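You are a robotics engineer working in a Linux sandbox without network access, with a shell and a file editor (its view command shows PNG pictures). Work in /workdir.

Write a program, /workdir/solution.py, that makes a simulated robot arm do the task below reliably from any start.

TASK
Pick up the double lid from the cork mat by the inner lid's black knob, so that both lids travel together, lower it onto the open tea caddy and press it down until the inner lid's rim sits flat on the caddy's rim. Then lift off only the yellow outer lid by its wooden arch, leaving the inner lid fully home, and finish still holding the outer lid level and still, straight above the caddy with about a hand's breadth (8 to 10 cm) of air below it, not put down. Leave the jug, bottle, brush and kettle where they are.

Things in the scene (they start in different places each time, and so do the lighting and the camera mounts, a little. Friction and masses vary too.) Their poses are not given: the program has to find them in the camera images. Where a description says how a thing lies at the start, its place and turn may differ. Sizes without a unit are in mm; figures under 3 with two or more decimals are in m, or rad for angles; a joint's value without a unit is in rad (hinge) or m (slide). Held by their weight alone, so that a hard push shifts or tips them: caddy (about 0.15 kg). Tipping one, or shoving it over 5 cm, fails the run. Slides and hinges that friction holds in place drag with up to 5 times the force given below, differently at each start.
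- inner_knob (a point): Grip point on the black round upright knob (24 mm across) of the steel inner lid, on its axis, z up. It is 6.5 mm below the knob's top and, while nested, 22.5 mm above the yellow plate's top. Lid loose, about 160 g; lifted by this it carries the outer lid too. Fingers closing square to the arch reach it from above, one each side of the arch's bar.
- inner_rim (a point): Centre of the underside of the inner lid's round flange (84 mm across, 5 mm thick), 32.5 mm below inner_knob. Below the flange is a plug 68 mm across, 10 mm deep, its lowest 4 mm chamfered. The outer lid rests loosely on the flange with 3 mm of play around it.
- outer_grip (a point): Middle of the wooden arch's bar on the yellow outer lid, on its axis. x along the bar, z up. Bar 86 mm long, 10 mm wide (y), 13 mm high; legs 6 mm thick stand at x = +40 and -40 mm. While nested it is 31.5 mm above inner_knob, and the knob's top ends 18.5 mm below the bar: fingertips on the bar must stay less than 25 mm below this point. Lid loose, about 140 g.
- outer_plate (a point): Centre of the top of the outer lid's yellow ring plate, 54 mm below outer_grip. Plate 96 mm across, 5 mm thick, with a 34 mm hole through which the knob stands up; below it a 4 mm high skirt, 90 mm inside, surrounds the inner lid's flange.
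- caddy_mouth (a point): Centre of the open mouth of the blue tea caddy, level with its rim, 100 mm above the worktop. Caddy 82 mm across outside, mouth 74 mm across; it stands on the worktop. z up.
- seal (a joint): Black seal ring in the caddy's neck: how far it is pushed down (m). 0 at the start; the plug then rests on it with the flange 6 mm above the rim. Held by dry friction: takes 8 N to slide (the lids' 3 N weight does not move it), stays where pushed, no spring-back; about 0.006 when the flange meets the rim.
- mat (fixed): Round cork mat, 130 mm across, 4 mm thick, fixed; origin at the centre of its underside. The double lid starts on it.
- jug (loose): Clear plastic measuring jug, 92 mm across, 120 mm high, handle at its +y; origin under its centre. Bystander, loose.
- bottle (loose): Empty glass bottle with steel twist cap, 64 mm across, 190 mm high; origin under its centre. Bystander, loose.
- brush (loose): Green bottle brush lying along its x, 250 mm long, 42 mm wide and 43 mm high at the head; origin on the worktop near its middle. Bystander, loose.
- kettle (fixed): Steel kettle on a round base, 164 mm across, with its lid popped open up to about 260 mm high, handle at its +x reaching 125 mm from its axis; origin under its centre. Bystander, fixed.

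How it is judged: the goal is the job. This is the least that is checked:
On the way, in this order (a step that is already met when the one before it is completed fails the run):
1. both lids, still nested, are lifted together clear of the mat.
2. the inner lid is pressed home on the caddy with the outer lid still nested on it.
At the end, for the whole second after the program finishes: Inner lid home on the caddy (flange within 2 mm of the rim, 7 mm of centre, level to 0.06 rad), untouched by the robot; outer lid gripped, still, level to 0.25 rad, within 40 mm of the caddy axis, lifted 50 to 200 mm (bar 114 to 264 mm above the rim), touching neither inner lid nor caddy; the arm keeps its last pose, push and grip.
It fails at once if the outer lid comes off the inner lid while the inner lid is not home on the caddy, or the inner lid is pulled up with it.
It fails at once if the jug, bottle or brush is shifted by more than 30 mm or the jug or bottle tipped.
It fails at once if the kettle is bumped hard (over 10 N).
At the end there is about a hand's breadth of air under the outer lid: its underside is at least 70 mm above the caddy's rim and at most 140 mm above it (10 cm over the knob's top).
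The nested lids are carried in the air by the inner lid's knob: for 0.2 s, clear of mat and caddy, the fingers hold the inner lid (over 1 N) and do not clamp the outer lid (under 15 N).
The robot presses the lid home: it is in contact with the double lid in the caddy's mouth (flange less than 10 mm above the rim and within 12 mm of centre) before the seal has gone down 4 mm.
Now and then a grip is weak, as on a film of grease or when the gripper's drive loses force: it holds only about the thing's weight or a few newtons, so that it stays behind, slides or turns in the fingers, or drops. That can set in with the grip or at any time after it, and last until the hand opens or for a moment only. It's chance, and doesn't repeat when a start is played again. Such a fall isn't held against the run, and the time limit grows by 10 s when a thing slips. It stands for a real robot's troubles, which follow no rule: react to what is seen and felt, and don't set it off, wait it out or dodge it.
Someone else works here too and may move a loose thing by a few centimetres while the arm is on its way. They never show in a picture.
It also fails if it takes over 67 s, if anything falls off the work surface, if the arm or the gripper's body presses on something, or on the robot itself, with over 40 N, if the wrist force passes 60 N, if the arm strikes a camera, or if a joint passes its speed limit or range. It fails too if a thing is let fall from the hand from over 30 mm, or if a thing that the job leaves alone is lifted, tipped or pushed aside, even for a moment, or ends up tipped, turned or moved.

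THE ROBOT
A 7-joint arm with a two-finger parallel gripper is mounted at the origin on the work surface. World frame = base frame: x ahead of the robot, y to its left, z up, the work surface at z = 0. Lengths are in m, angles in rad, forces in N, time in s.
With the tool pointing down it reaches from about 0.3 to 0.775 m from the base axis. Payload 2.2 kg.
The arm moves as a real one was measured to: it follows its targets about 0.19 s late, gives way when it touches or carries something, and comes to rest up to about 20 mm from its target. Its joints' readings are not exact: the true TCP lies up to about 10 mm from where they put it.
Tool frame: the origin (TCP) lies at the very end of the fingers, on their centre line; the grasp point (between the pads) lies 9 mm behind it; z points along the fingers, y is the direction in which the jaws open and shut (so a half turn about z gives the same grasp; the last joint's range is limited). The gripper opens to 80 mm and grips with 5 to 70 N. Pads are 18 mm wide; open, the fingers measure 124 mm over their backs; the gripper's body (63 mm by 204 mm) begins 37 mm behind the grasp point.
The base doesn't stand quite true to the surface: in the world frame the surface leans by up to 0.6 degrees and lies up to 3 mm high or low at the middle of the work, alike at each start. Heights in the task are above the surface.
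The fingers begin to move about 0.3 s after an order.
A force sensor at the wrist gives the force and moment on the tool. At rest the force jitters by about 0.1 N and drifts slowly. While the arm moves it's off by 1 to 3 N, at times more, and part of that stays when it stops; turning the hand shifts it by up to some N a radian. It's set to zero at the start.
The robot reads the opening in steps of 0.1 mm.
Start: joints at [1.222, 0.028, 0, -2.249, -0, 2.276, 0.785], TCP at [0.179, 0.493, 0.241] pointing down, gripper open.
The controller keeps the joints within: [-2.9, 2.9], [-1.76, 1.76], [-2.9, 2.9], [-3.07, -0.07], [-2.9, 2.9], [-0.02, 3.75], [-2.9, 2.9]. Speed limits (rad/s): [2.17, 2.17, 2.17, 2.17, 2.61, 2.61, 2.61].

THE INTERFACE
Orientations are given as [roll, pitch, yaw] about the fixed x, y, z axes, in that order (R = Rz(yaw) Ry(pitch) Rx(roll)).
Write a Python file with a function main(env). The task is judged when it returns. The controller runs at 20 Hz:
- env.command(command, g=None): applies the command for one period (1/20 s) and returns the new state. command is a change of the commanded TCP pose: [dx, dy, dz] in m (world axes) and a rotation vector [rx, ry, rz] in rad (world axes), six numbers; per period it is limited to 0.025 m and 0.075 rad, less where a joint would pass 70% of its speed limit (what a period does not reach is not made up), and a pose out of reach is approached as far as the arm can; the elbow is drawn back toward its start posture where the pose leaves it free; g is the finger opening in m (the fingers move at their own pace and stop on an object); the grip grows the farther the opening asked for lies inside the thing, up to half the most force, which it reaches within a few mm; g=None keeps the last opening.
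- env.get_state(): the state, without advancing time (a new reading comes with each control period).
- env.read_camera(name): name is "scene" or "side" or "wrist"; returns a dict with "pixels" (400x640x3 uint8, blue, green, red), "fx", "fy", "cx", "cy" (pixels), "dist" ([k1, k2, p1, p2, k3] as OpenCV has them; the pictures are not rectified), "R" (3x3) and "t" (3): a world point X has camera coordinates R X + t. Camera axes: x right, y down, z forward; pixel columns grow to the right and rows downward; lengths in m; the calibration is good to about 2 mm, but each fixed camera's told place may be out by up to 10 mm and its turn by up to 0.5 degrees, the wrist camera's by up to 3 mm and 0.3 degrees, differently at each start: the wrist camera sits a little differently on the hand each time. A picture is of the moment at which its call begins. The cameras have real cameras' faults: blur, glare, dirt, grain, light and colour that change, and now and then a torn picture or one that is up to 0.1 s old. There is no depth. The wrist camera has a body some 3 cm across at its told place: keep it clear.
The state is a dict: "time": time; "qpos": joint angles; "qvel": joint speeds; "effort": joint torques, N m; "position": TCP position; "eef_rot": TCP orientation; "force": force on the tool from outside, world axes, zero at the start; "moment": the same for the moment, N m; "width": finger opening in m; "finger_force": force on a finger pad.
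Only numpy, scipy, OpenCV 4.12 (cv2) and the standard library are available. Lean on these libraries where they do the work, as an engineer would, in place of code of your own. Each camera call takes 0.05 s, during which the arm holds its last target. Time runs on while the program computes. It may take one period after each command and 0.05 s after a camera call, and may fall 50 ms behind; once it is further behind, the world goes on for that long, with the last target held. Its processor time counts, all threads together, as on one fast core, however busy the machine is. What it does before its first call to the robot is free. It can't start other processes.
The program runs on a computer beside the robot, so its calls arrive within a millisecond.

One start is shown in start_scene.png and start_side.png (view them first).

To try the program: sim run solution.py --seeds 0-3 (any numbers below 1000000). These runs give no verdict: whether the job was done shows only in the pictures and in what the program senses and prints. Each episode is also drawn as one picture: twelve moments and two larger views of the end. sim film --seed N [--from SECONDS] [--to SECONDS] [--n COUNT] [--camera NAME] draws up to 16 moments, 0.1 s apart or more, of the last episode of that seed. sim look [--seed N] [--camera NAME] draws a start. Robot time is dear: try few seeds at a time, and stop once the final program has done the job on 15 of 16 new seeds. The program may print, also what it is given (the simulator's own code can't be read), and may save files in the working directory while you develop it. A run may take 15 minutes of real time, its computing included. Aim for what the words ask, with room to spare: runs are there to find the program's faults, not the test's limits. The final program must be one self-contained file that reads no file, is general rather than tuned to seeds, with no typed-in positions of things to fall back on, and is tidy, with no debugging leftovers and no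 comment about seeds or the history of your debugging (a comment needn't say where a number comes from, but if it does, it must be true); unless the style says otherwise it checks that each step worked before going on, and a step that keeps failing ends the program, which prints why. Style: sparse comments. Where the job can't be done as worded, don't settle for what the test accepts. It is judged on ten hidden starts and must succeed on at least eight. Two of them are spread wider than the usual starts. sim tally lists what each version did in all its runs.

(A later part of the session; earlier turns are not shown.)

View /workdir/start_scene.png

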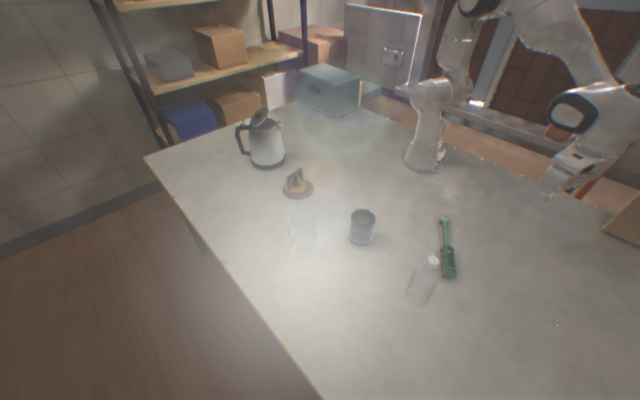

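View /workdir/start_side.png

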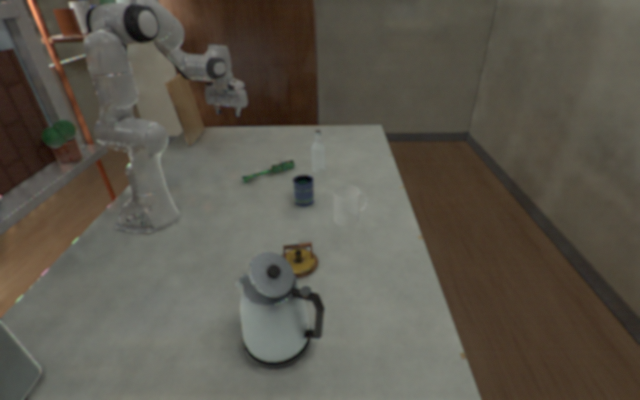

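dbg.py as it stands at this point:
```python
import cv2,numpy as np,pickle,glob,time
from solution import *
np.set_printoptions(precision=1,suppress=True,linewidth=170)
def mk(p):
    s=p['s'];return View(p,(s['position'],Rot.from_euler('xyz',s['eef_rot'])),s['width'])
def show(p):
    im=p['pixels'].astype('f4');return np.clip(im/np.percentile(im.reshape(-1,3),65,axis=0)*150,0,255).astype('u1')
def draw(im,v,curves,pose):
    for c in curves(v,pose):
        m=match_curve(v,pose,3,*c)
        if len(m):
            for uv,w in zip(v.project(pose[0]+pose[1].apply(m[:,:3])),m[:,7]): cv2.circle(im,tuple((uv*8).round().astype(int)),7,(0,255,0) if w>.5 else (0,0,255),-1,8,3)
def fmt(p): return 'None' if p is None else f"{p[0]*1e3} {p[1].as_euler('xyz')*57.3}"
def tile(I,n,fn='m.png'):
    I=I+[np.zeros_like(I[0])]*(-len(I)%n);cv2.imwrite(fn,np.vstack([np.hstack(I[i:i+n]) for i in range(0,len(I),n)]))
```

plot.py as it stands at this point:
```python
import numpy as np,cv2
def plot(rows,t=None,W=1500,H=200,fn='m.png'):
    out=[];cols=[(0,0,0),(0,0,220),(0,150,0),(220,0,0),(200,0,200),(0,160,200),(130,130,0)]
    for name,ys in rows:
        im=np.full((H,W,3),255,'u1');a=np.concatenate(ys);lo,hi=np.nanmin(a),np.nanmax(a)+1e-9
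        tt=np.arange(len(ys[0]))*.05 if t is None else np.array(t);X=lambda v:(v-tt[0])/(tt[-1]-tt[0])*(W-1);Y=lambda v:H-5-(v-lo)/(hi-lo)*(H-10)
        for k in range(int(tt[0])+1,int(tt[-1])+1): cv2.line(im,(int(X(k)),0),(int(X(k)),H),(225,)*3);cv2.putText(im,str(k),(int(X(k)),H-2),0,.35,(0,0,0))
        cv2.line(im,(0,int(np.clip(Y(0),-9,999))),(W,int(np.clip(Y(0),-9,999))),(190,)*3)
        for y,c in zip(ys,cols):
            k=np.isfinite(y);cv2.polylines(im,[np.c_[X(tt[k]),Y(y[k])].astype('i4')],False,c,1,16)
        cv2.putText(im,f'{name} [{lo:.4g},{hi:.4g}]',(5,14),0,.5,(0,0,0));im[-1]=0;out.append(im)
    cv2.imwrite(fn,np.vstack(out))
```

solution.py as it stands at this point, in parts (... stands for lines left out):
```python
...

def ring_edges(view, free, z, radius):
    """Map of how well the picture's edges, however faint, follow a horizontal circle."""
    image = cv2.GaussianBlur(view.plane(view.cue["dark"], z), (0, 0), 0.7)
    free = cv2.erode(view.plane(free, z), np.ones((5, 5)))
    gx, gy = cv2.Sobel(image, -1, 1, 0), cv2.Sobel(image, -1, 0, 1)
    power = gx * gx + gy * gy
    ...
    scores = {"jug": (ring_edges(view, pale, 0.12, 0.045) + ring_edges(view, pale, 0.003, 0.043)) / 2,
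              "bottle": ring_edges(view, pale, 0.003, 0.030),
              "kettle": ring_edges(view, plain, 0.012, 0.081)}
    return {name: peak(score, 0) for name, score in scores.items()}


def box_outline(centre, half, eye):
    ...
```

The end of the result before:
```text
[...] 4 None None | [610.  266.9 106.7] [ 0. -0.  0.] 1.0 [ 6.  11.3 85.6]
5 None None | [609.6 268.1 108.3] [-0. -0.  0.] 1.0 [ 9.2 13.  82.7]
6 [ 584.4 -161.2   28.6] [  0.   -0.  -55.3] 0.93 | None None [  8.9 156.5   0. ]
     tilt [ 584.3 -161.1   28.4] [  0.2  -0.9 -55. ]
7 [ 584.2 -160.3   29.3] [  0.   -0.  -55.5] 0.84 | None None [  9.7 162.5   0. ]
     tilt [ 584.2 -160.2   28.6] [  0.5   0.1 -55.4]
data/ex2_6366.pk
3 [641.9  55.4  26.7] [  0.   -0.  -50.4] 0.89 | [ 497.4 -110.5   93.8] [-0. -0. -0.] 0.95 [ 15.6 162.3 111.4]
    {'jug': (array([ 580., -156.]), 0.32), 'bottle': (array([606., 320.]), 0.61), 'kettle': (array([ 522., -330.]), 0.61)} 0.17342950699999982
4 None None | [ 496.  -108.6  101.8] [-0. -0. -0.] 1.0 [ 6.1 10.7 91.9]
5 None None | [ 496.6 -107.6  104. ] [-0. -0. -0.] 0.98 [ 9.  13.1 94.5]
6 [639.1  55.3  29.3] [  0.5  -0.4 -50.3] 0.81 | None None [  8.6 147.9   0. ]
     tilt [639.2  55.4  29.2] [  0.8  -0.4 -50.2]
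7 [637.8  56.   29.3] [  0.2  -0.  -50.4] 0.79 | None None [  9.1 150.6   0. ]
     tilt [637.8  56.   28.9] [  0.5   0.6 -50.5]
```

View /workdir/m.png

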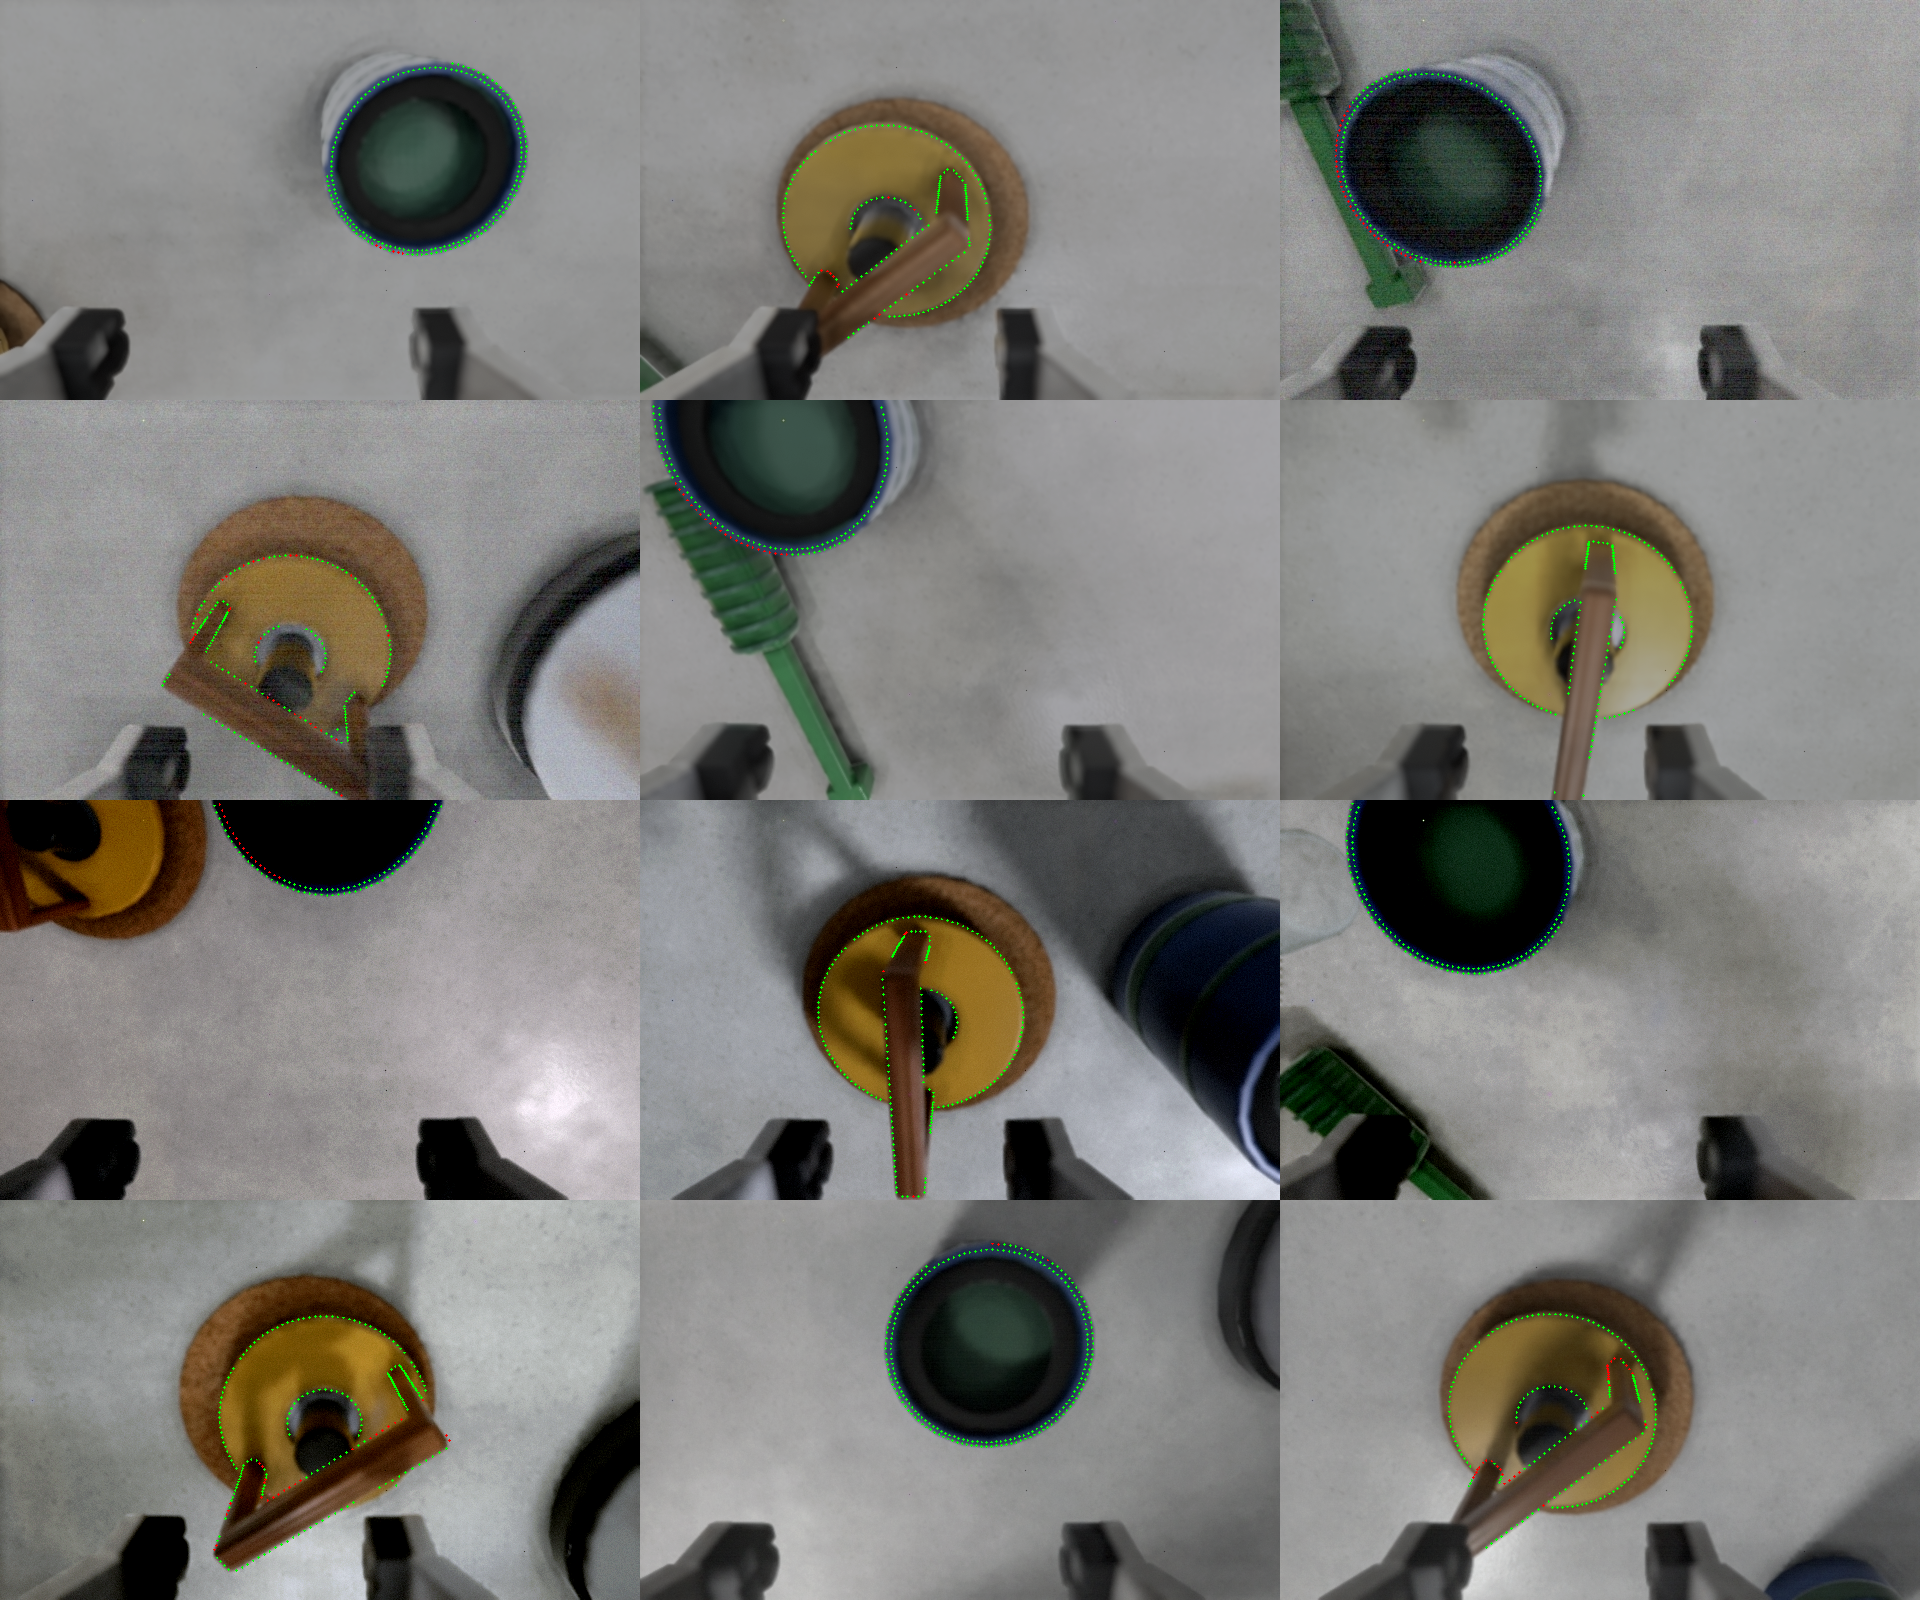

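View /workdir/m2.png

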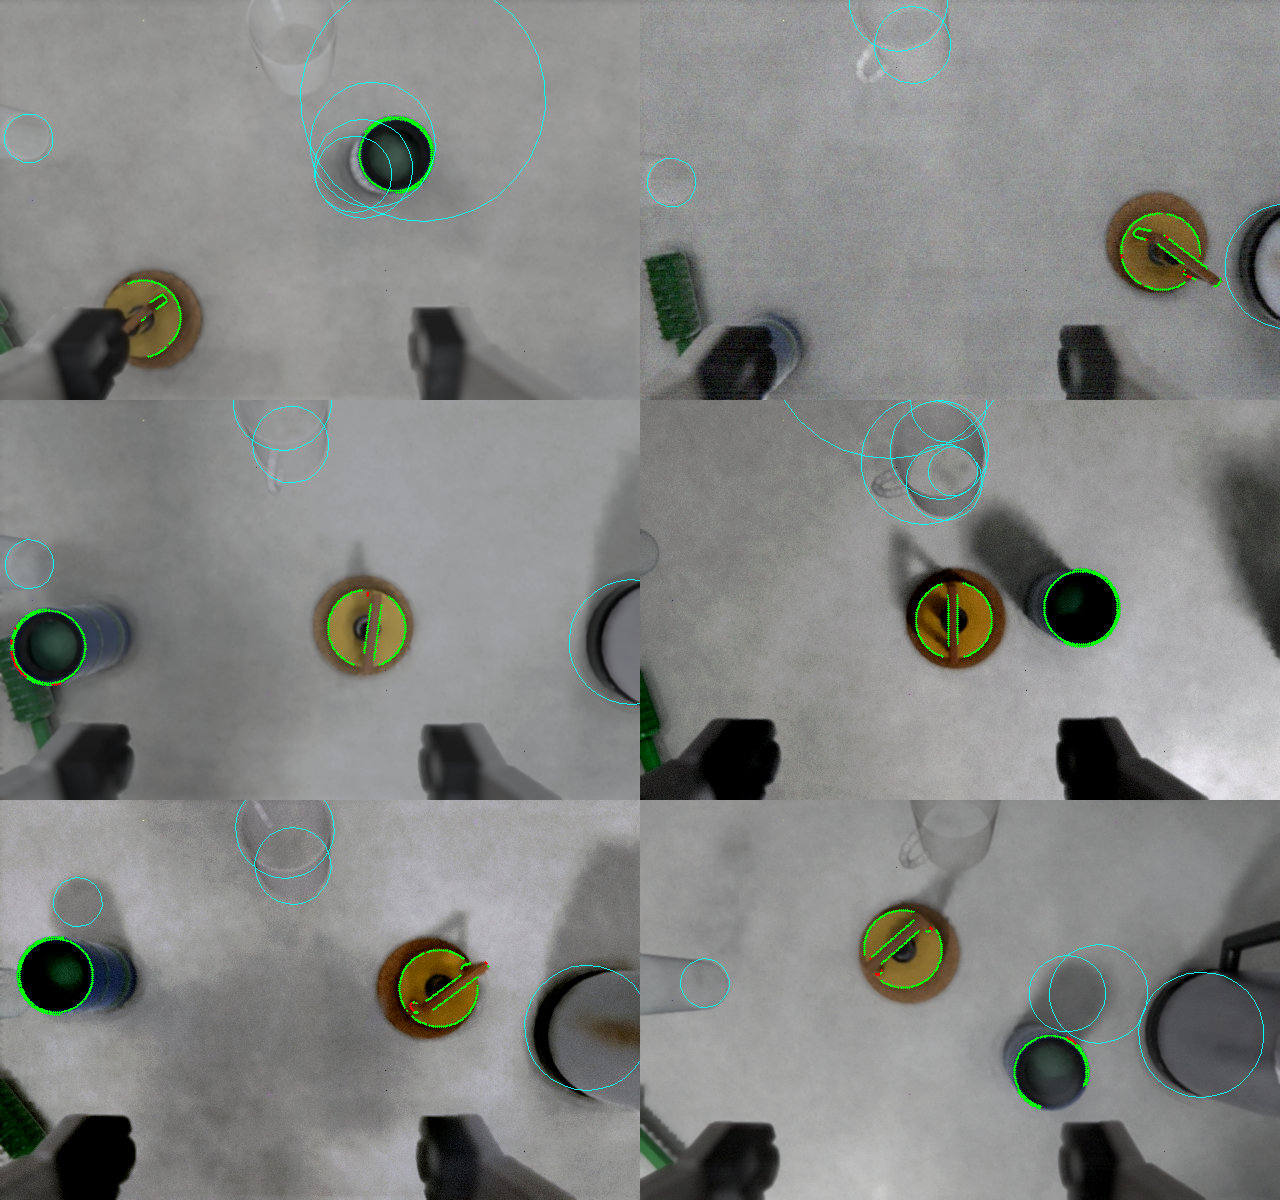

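```bash
cd /workdir; python3 - <<'E'
s=open('solution.py').read()
s=s.replace('''    image = cv2.GaussianBlur(view.plane(view.cue["dark"], z), (0, 0), 0.7)
''','''    image = view.plane(view.cue["dark"], z)
    image = cv2.GaussianBlur(image, (0, 0), 0.7) - cv2.GaussianBlur(image, (0, 0), 2)  # drops soft shadows
''')
s=s.replace('''    return {name: peak(score, 0) for name, score in scores.items()}
''','''    return {name: peak(score, 0) for name, score in scores.items()}
''')
s+='''

# ---------------------------------------------------------------- motion

LINKS = [(0, 0.333, 0), (0, 0, -1), (0, 0.316, 1), (0.0825, 0, 1),
         (-0.0825, 0.384, -1), (0, 0, 1), (0.088, 0, 1)]  # a, d, quarter turns of twist
JOINT_STIFFNESS = np.diag([70, 46, 80, 23, 34, 29, 13])
TOOL_STIFFNESS = np.diag([270] * 3 + [9.5] * 3)
JOINT_DAMPING = np.diag([8.7, 8.3, 10.5, 5, 4.6, 3.7, 1.5])
TOOL_DAMPING = np.diag([26] * 3 + [1.5] * 3)
JOINT_FRICTION = np.array([0.9, 1.2, 0.8, 1.0, 0.82, 0.72, 0.52])
INERTIA_LEAD = np.array([0.016] * 3 + [0.003] * 3)
WIND_LIMIT = np.array([0.003] * 3 + [0.01] * 3)


def jacobian(joints, tcp):
    frame, axes, origins = np.eye(4), [], []
    for (a, d, twist), q in zip(LINKS, joints):
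        c, s, ca, sa = np.cos(q), np.sin(q), 1 - abs(twist), twist
        frame = frame @ [[c, -s, 0, a], [s * ca, c * ca, -sa, -d * sa], [s * sa, c * sa, ca, d * ca], [0, 0, 0, 1]]
        axes.append(frame[:3, 2])
        origins.append(frame[:3, 3])
    return np.vstack([np.cross(axes, tcp - np.array(origins)).T, np.transpose(axes)])


class Arm:
    """Servo that makes up for the arm's lag, give and joint friction."""

    def __init__(self, env):
        self.env = env
        self.state = env.get_state()
        self.target = self.pose
        self.trim = np.array([0, 0, 0.003, 0, 0, 0])
        self.opening = None
        self.gripping = False
        self.load = 0.0
        self.aim(self.pose)

    @property
    def pose(self):
        return np.array(self.state["position"]), Rot.from_euler("xyz", self.state["eef_rot"])

    @property
    def force(self):
        return np.array(self.state["force"])

    def aim(self, goal):
        self.goal = goal
        self.trail = [(goal, np.zeros(6))] * 3

    def send(self, change):
        self.state = self.env.command(change, self.opening)
        if self.gripping and self.state["width"] < self.opening + 0.002:
            self.gripping = False
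            raise Setback("the lid slipped out of the fingers")

    def step(self, goal, push=None):
        """One period toward goal. With push, height is left free and that force is applied."""
        jac = jacobian(self.state["qpos"], self.pose[0])
        jac_inv = np.linalg.pinv(jac)
        give = jac @ np.linalg.inv(JOINT_STIFFNESS + jac.T @ TOOL_STIFFNESS @ jac)
        speed = difference(goal, self.goal) / DT
        accel = (speed - self.trail[-1][1]) / DT
        self.goal, self.trail = goal, self.trail[1:] + [(goal, speed)]
        error = difference(self.trail[0][0], self.pose)
        self.speed = jac @ self.state["qvel"]
        offset = 0.09 * (self.trail[1][1] - self.speed) + INERTIA_LEAD * accel
        if push is not None:
            offset[2] -= error[2]
            error[2] = 0
        self.trim += 1.4 * DT * np.clip(error, -WIND_LIMIT, WIND_LIMIT)
        torque = ((JOINT_DAMPING + jac.T @ TOOL_DAMPING @ jac) @ jac_inv @ speed
                  + 0.9 * JOINT_FRICTION * np.tanh(jac_inv @ (speed + 1.7 * error) / 0.015)
                  + jac[2] * (self.load - (push or 0)))
        offset += give @ torque + 0.7 * error + self.trim
        change = difference(shifted(goal, offset), self.target)
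        change /= max(1, np.linalg.norm(change[:3]) / 0.024, np.linalg.norm(change[3:]) / 0.07)
        self.target = shifted(self.target, change)
        self.send(change)

    def hold(self, seconds):
        for _ in range(round(seconds / DT)):
            self.step(self.goal)

    def rest(self, seconds):
        for _ in range(round(seconds / DT)):
            self.send(np.zeros(6))

    def move(self, goal, speed=0.28, settle=0.25, guard=15):
        start, before = self.goal, self.force
        way = difference(goal, start)
        spin = wrap(heading(goal[1]) - 0.7) - wrap(heading(start[1]) - 0.7)  # never through joint 7's stop
        tip = (turn(-spin) * goal[1] * start[1].inv()).as_rotvec()
        length = np.linalg.norm(way[:3])
        seconds = max(0.4, length / speed, 3.6 * length ** 0.5 * 0.9, (abs(spin) + np.linalg.norm(tip)) / 0.65)
        for u in np.linspace(0, 1, int(seconds / DT) + 2)[1:]:
            u = u ** 3 * (10 - 15 * u + 6 * u * u)
            self.step((start[0] + u * way[:3], turn(u * spin) * Rot.from_rotvec(u * tip) * start[1]))
            if guard and np.linalg.norm(self.force - before) > guard:
                self.aim(self.pose)
                raise Setback("the hand ran into something")
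        self.hold(settle)

    def touch_down(self, lowest, speed=0.018, force=4.0):
        """Go down until something pushes back. Returns the height there, or None."""
        forces, v = [self.force[2]], 0
        while self.goal[0][2] > lowest:
            v = min(speed, v + 0.1 * DT)
            self.step(raised(self.goal, -v * DT))
            if self.force[2] - np.median(forces[-20:]) > force:
                z = self.pose[0][2]
                self.aim(raised(self.goal, z - self.goal[0][2]))
                return z
            forces.append(self.force[2])
        return None

    def press(self, force, zero):
        """Press down with a slowly growing force, then ease off. Returns the height reached."""
        push, held = 4.0, 0
        for _ in range(round(6 / DT)):
            felt = self.force[2] - zero
            held += felt > force - 2 and abs(self.speed[2]) < 0.003
            if held >= 6 or self.pose[0][2] < self.goal[0][2] - 0.016:
                break
            push += DT * (min(28, 2.2 * (force - felt)) + 1200 * min(self.speed[2], 0))
            self.step(self.goal, push)
        for push in np.linspace(push, 4, 12):
            self.step(self.goal, push)
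        for _ in range(3):
            self.step(self.goal, push)
        z = self.pose[0][2]
        self.aim(raised(self.goal, z - self.goal[0][2]))
        return z

    def fingers(self, opening, wait=True):
        self.gripping, self.opening = False, opening
        widths = []
        while wait and len(widths) < 50:
            self.step(self.goal)
            widths.append(self.state["width"])
            if len(widths) > 9 and np.ptp(widths[-3:]) < 0.0003:
                break

    def grip(self, opening, size):
        self.fingers(opening)
        if abs(self.state["width"] - size) > 0.0035:
            raise Setback(f"the fingers closed to {self.state['width'] * 1000:.0f} mm, not {size * 1000:.0f} mm")
        self.gripping = True

    def look(self):
        self.state = self.env.get_state()
        view = View(self.env.read_camera("wrist"), self.pose, self.state["width"])
        return view


# ---------------------------------------------------------------- the job

HAND_POINTS = np.vstack([
    [(x, y, -PALM) for x in (-0.03, 0, 0.03) for y in np.linspace(-0.102, 0.102, 11)],
    corners((0.077, 0.012, -0.092), (0.018, 0.018, 0.018))])
LOOK_TILT = Rot.from_rotvec([0, -0.36, 0])  # points the wrist camera straight down
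SURVEY_POSES = [(np.array([x, y, 0.54]), turn(yaw) * LOOK_TILT * DOWN)
                for x, y, yaw in ((0.54, 0, 0), (0.42, 0.12, 0), (0.42, -0.12, 0))]


def clearance(hand, things):
    points = hand[0] + hand[1].apply(HAND_POINTS)
    least = 1.0
    for name, place in things.items():
        radius, height = BULK[name]
        beside = np.linalg.norm(points[:, :2] - place[:2], axis=1) - radius
        least = min(least, np.maximum(beside, points[:, 2] - height).min())
    return least


def reachable(hand):
    """Whether the last joint stays well inside its range."""
    joint = 0.785 + np.arctan2(hand[0][1], hand[0][0]) - (wrap(heading(hand[1]) - 0.7) + 0.7)
    return abs(joint) < 2.55


def upright(lid):
    """The lid's pose with a lean that is only measuring noise taken out."""
    return (lid[0], turn(heading(lid[1]))) if lean(lid[1]) < 0.06 else lid


class Job:
    def __init__(self, env):
        self.arm = Arm(env)
        self.things = {}
        self.scores = {}
        self.lid = None
        self.in_hand = None
        self.sight_error = np.zeros(3)  # of the wrist camera, in the hand's frame

    def note(self, *a):
        print(round(self.arm.env.get_state()["time"], 2), *[np.round(x * 1e3, 1) if isinstance(x, (np.ndarray, float)) else x for x in a])

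    def take_stock(self, view, heights, caddy_open):
        lid = find_lid(view, heights)
        rim = find_rim(view) if caddy_open else None
        if lid:
            self.lid = lid
        if rim:
            self.things["caddy"] = rim[0]
        for name, (place, score) in find_bystanders(view).items():
            self.note(name, place, round(score, 2))
            if score > max(0.2, self.scores.get(name, 0)):
                self.things[name], self.scores[name] = place, score
        return lid is not None

    def survey(self, heights, caddy_open=True):
        self.lid = None
        for pose in SURVEY_POSES:
            self.arm.move(pose, settle=0.3)
            self.take_stock(self.arm.look(), heights, caddy_open)
            if self.lid and "caddy" in self.things:
                return
        raise Setback("the lid is nowhere to be seen" if self.lid is None else "the caddy is nowhere to be seen")

    def inspect(self, heights, caddy_open=True):
        """Look down on the lid and its neighbours from half height."""
        rot = turn(0.5 * np.arctan2(self.lid[0][1], self.lid[0][0]))
        self.arm.move((self.lid[0] * [1, 1, 0] + rot.apply([-0.03, 0, 0.32]), rot * LOOK_TILT * DOWN), settle=0.3)
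        return self.take_stock(self.arm.look(), heights, caddy_open)

    def sight_lid(self):
        """Measure the lid afresh, until two pictures agree."""
        seen = []
        for _ in range(4):
            view = self.arm.look()
            pose, quality = fit(view, lid_curves, (seen or [self.lid])[-1], LEVEL_SLACK, (6, 3) if seen else (14, 7, 4, 3))
            if quality < 0.65:
                pose = find_lid(view, [self.lid[0][2]])
            if pose and seen and np.linalg.norm(pose[0] - seen[-1][0]) < 0.002:
                self.lid = (pose[0] + seen[-1][0]) / 2, pose[1]
                self.note("lid", self.lid[0], self.lid[1].as_euler("xyz"), round(quality, 2))
                return
            seen += [pose] if pose else []
        raise Setback("the lid is not where it was")

    def on_lid(self, grasp, height=0.0):
        """Hand pose for a grasp given in the lid's frame, raised along the lid's axis."""
        p, rot = compose(upright(self.lid), raised(grasp, height))
        return p + rot.apply(self.sight_error), rot

    def choose_grasp(self, height, twists=(0,), rolls=(0,)):
        """The grasp at a height above the plate that leaves the hand most room."""
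        best, best_value = None, -np.inf
        for flip, twist, roll in itertools.product((0, np.pi), twists, rolls):
            grasp = height * UP, turn(flip + twist) * Rot.from_rotvec([roll, 0, 0]) * DOWN
            hand = self.on_lid(grasp)
            room = clearance(hand, self.things)
            swing = abs(wrap(heading(hand[1]) - 0.7) - wrap(heading(self.arm.goal[1]) - 0.7))
            value = min(room, 0.012) + 0.1 * min(room, 0.04) - 0.012 * abs(twist) - 0.05 * abs(roll) - 0.003 * swing
            if reachable(hand) and value > best_value:
                best, best_value = grasp, value
        self.note("grasp", best[1].as_euler("xyz"), clearance(self.on_lid(best), self.things))
        return best

    def line_up(self, grasp, height):
        """Hover over a grasp and look again until the lid stays put."""
        for _ in range(4):
            self.arm.move(self.on_lid(grasp, height))
            before = self.lid
            self.sight_lid()
            if (self.lid[1].inv() * before[1]).magnitude() > np.pi / 2:
                self.lid = self.lid[0], self.lid[1] * turn(np.pi)
            change = difference(self.lid, before)
            if np.linalg.norm(change[:2]) < 0.008 and np.linalg.norm(change[3:]) < 0.1:
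                return
        raise Setback("the lid keeps moving")

    def check_held(self):
        """Measure the lid in the hand. Returns how far it has slid since the last check."""
        for _ in range(3):
            view = self.arm.look()
            pose, quality = fit(view, lid_curves, compose(view.hand, self.in_hand), LEVEL_SLACK, (20, 10, 5, 3))
            if quality > 0.4:
                before, self.in_hand = self.in_hand, compose(inverse(view.hand), pose)
                self.note("held", self.in_hand[0], self.in_hand[1].as_euler("xyz"), round(quality, 2))
                return self.in_hand[0][2] - before[0][2]
        raise Setback("the lid is not seen in the hand")

    def pick_by_knob(self):
        arm = self.arm
        arm.fingers(KNOB_OPEN, wait=False)
        grasp = self.choose_grasp(BAR_TOP - PALM, (0, -0.13, 0.13, -0.26, 0.26), (0, -0.07, 0.07, -0.14, 0.14))
        self.line_up(grasp, 0.095)
        arm.move(self.on_lid(grasp, 0.05), settle=0)
        self.line_up(grasp, 0.012)
        expected = self.on_lid(grasp)[0][2]
        arm.move(self.on_lid(grasp, 0.008), settle=0.1)
        z = arm.touch_down(expected - 0.007)  # the palm finds the bar, which sets the grip's depth
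        self.note("palm", expected, z)
        if z is None or z > expected + 0.0065:
            raise Setback("the hand did not come down onto the arch as expected")
        arm.move(raised(arm.goal, 0.0025), settle=0, guard=None)
        arm.grip(KNOB_SHUT, 2 * KNOB_R)
        self.in_hand = compose(inverse(arm.pose), self.lid)
        self.check_held()
        self.bar_above_tip = PALM - (arm.pose[0][2] - z)
        self.grip_depth = self.in_hand[0][2]
        arm.load = 3.0
        arm.move((arm.goal[0] + (CARRY_Z - arm.goal[0][2]) * UP, turn(heading(arm.goal[1])) * DOWN), settle=0)

    def choose_approach(self):
        """Heading of the hand at the caddy that keeps it clear of the tall things."""
        others = {name: place for name, place in self.things.items() if name != "caddy"}
        mouth, now = self.things["caddy"] * [1, 1, 0], heading(self.arm.goal[1])

        def value(yaw):
            rot = turn(yaw) * DOWN
            hands = [(mouth + 0.125 * UP, rot), (mouth + turn(yaw).apply([-0.062, 0, CARRY_Z]), rot)]
            room = min(clearance(hand, others) for hand in hands)
            fits = all(reachable(hand) and 0.34 < np.linalg.norm(hand[0][:2]) < 0.74 for hand in hands)
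            return min(room, 0.05) - 0.01 * abs(wrap(yaw - 0.7) - wrap(now - 0.7)) - (not fits)

        return max(now + np.arange(-16, 17) * np.pi / 16, key=value)

    def sight_caddy(self, yaw):
        """Measure the caddy's mouth in the strip of picture ahead of the carried lid."""
        for attempt in range(5):
            mouth = self.things["caddy"]
            self.arm.move((mouth * [1, 1, 0] + turn(yaw).apply([-0.062, 0, CARRY_Z]), turn(yaw) * DOWN), settle=0.3)
            seen = []
            for _ in range(2):
                view = self.arm.look()
                view.blank(view.free, compose(view.hand, self.in_hand), LID_SOLIDS, 6)
                seen.append(find_rim(view))
            self.note("rim", *[r and r[0] for r in seen])
            if all(seen) and np.linalg.norm(seen[0][0] - seen[1][0]) < 0.003:
                self.things["caddy"] = (seen[0][0] + seen[1][0]) / 2
                if np.linalg.norm((self.things["caddy"] - mouth)[:2]) < 0.012:
                    return
            elif attempt:
                self.arm.move(raised(self.arm.goal, 0.14))
                view = self.arm.look()
                view.blank(view.free, compose(view.hand, self.in_hand), LID_SOLIDS, 6)
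                rim = find_rim(view)
                self.things["caddy"] = rim[0] if rim else mouth
        raise Setback("the caddy's mouth could not be measured")

    def set_on_caddy(self):
        arm = self.arm
        yaw = self.choose_approach()
        self.sight_caddy(yaw)
        self.check_held()
        mouth = self.things["caddy"]
        rot = arm.goal[1]
        plug = self.in_hand[0] + self.in_hand[1].apply(-FLANGE_DEPTH * UP)
        seated = mouth + SEAL_TRAVEL * UP - rot.apply(plug), rot
        arm.move(raised(seated, 0.020), settle=0.1)
        arm.move(raised(seated, 0.010), settle=0.2)
        z = arm.touch_down(seated[0][2] - 0.014, speed=0.013, force=4.5)
        self.note("seat", seated[0], arm.pose[0], arm.force)
        if z is None:
            raise Setback("the lid did not meet the caddy")
        arm.load = 0.0
        self.lid = compose(arm.pose, self.in_hand)
        arm.fingers(BAR_OPEN)
        return z

    def press_home(self, seat):
        arm = self.arm
        bar_top = seat + self.bar_above_tip
        arm.move(raised(arm.goal, bar_top + 0.014 - arm.goal[0][2]), settle=0.1, guard=None)
        self.sight_lid()
        arm.fingers(0.0, wait=False)
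        grasp = self.choose_grasp(BAR_TOP)
        above = self.on_lid(grasp)
        arm.move(raised(above, bar_top + 0.009 - above[0][2]), settle=0)
        arm.fingers(0.0)
        zero = arm.force[2]
        first = arm.touch_down(bar_top - 0.018)
        if first is None:
            raise Setback("the fingertips missed the bar")
        last = arm.press(PRESS_FORCE, zero)
        self.note("press", bar_top, first, last, "rim+70.5", self.things["caddy"][2] + .0705)
        arm.move(raised(arm.goal, 0.014), settle=0, guard=None)
        arm.fingers(BAR_OPEN)
        self.sight_lid()

    def lift_outer(self):
        arm = self.arm
        grasp = self.choose_grasp(BAR_MID - 0.011)
        arm.move(self.on_lid(grasp))
        arm.grip(BAR_SHUT, BAR_WIDTH)
        self.in_hand = compose(inverse(arm.pose), self.lid)
        self.check_held()
        arm.load = 1.4
        arm.move(raised(arm.goal, FINAL_LIFT), speed=0.06, settle=0.5)
        self.check_held()
        arm.rest(0.5)
        self.check_held()

    def run(self):
        self.survey([PLATE_ON_MAT])
        self.inspect([PLATE_ON_MAT])
        self.pick_by_knob()
        self.press_home(self.set_on_caddy())
        self.lift_outer()


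def main(env):
    try:
        Job(env).run()
    except Setback as reason:
        print("Stopped:", reason)
'''
open('solution.py','w').write(s)
E
cat > dev.py <<'E'
import pickle,time,os,traceback
import numpy as np
ns={}
exec(compile(open('solution.py').read(),'solution.py','exec'),ns)
class Rec:
    def __init__(s,env): s.e=env;s.log=[];s.pics=[];s.job=None
    def get_state(s): return s.e.get_state()
    def command(s,c,g=None):
        st=s.e.command(c,g);a=s.arm;s.log.append((st,np.array(c),g,a.trail[0][0][0],a.trail[0][0][1].as_rotvec()));return st
    def read_camera(s,n):
        st=s.e.get_state();c=s.e.read_camera(n);s.pics.append(dict(c,s=st));return c
def main(env):
    r=Rec(env);A=ns['Arm'];i=A.__init__
    def init(self,e): r.arm=self;i(self,e)
    A.__init__=init
    try: ns['main'](r)
    except Exception: traceback.print_exc()
    finally:
        fn='data/r_%d.pk'%(time.time()*10%1e7);pickle.dump((r.log,r.pics),open(fn,'wb'));print(fn)
E
cat > pl.py <<'E'
from dbg import *
from plot import plot
import sys
f=sys.argv[1] if len(sys.argv)>1 else sorted(glob.glob('data/r_*'))[-1]
log,pics=pickle.load(open(f,'rb'));t=np.array([l[0]['time'] for l in log])
g=lambda k:np.array([l[0][k] for l in log])
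P=g('position');E=(np.array([l[3] for l in log])-P)*1e3;F=g('force')
ER=(Rot.from_rotvec([l[4] for l in log])*Rot.from_euler('xyz',g('eef_rot')).inv()).as_rotvec()*1e3
plot([('z',[P[:,2]]),('err',list(E.clip(-8,8).T)),('rot',list(ER.clip(-30,30).T)),('F',list(F.T)),('Fz',[F[:,2].clip(-6,12)]),('w',[g('width')]),('ff',[g('finger_force')])],t,W=1900,H=200)
tile([cv2.putText(cv2.resize(show(p),(480,300)),'%.2f'%p['s']['time'],(5,20),0,.6,(0,0,255)) for p in pics][:24],4,'m2.png')
E
sim run dev.py --seeds 14; python3 pl.py
```

View /workdir/m.png

View /workdir/m2.png

```text
seed 14: ran (31.07 s, 0.23 s of it while the program computed)
  peaks (forces smoothed over 0.04 s; joint_speed as a share of its limit): {'wrist_N': 45.19, 'joint_speed': 0.38}
  printed:
    3.19 jug [788. -20.   0.] 480.0
    3.19 bottle [614. 450.   0.] 680.0
    3.19 kettle [ 522. -334.    0.] 510.0
    5.22 jug [784. -14.   0.] 320.0
    5.22 bottle [600. 322.   0.] 560.0
    5.22 kettle [ 534. -334.    0.] 250.0
    5.22 grasp [3141.6    0.     0. ] 32.3
    7.58 lid [639.4  57.9  28.9] [  10.5   -6.1 -869.8] 970.0
    9.28 lid [638.5  58.7  29.4] [  10.3   -6.9 -864.9] 710.0
    10.53 palm 43.9 44.7
    11.82 held [-0.8  0.3 16.8] [-3.1338e+03  4.2000e+00 -2.0000e-01] 570.0
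    14.97 rim [ 498.1 -105.7  104.1] [ 498.1 -105.7  104.1]
    15.03 held [-0.7  0.2 16.6] [-3133.9     4.2     8. ] 540.0
    17.77 seat [ 498.6 -106.1  136.7] [ 499.4 -106.2  136.8] [-1259.3  1018.5  1900.2]
    19.52 lid [ 499.1 -106.1  119.1] [   6.6   -7.  -869.2] 880.0
    19.52 grasp [3141.6    0.     0. ] 54.9
    23.77 press 181.0 181.4 175.4 rim+70.5 174.6
    25.32 lid [ 499.2 -106.3  113. ] [   5.8   -7.2 -870.5] 890.0
    25.32 grasp [3141.6    0.     0. ] 54.6
    27.02 held [-2.3  0.  43. ] [-3.1374e+03  1.8000e+00 -6.4000e+00] 790.0
    29.23 held [-2.6  0.  42.9] [-3.137e+03  1.900e+00 -4.800e+00] 840.0
    29.77 held [-2.7  0.1 42.9] [-3.1369e+03  2.0000e+00 -6.3000e+00] 850.0
    data/r_2172418.pk
seed 14 drawn, picture: /workdir/pics/film_8_14.png
1 run
```

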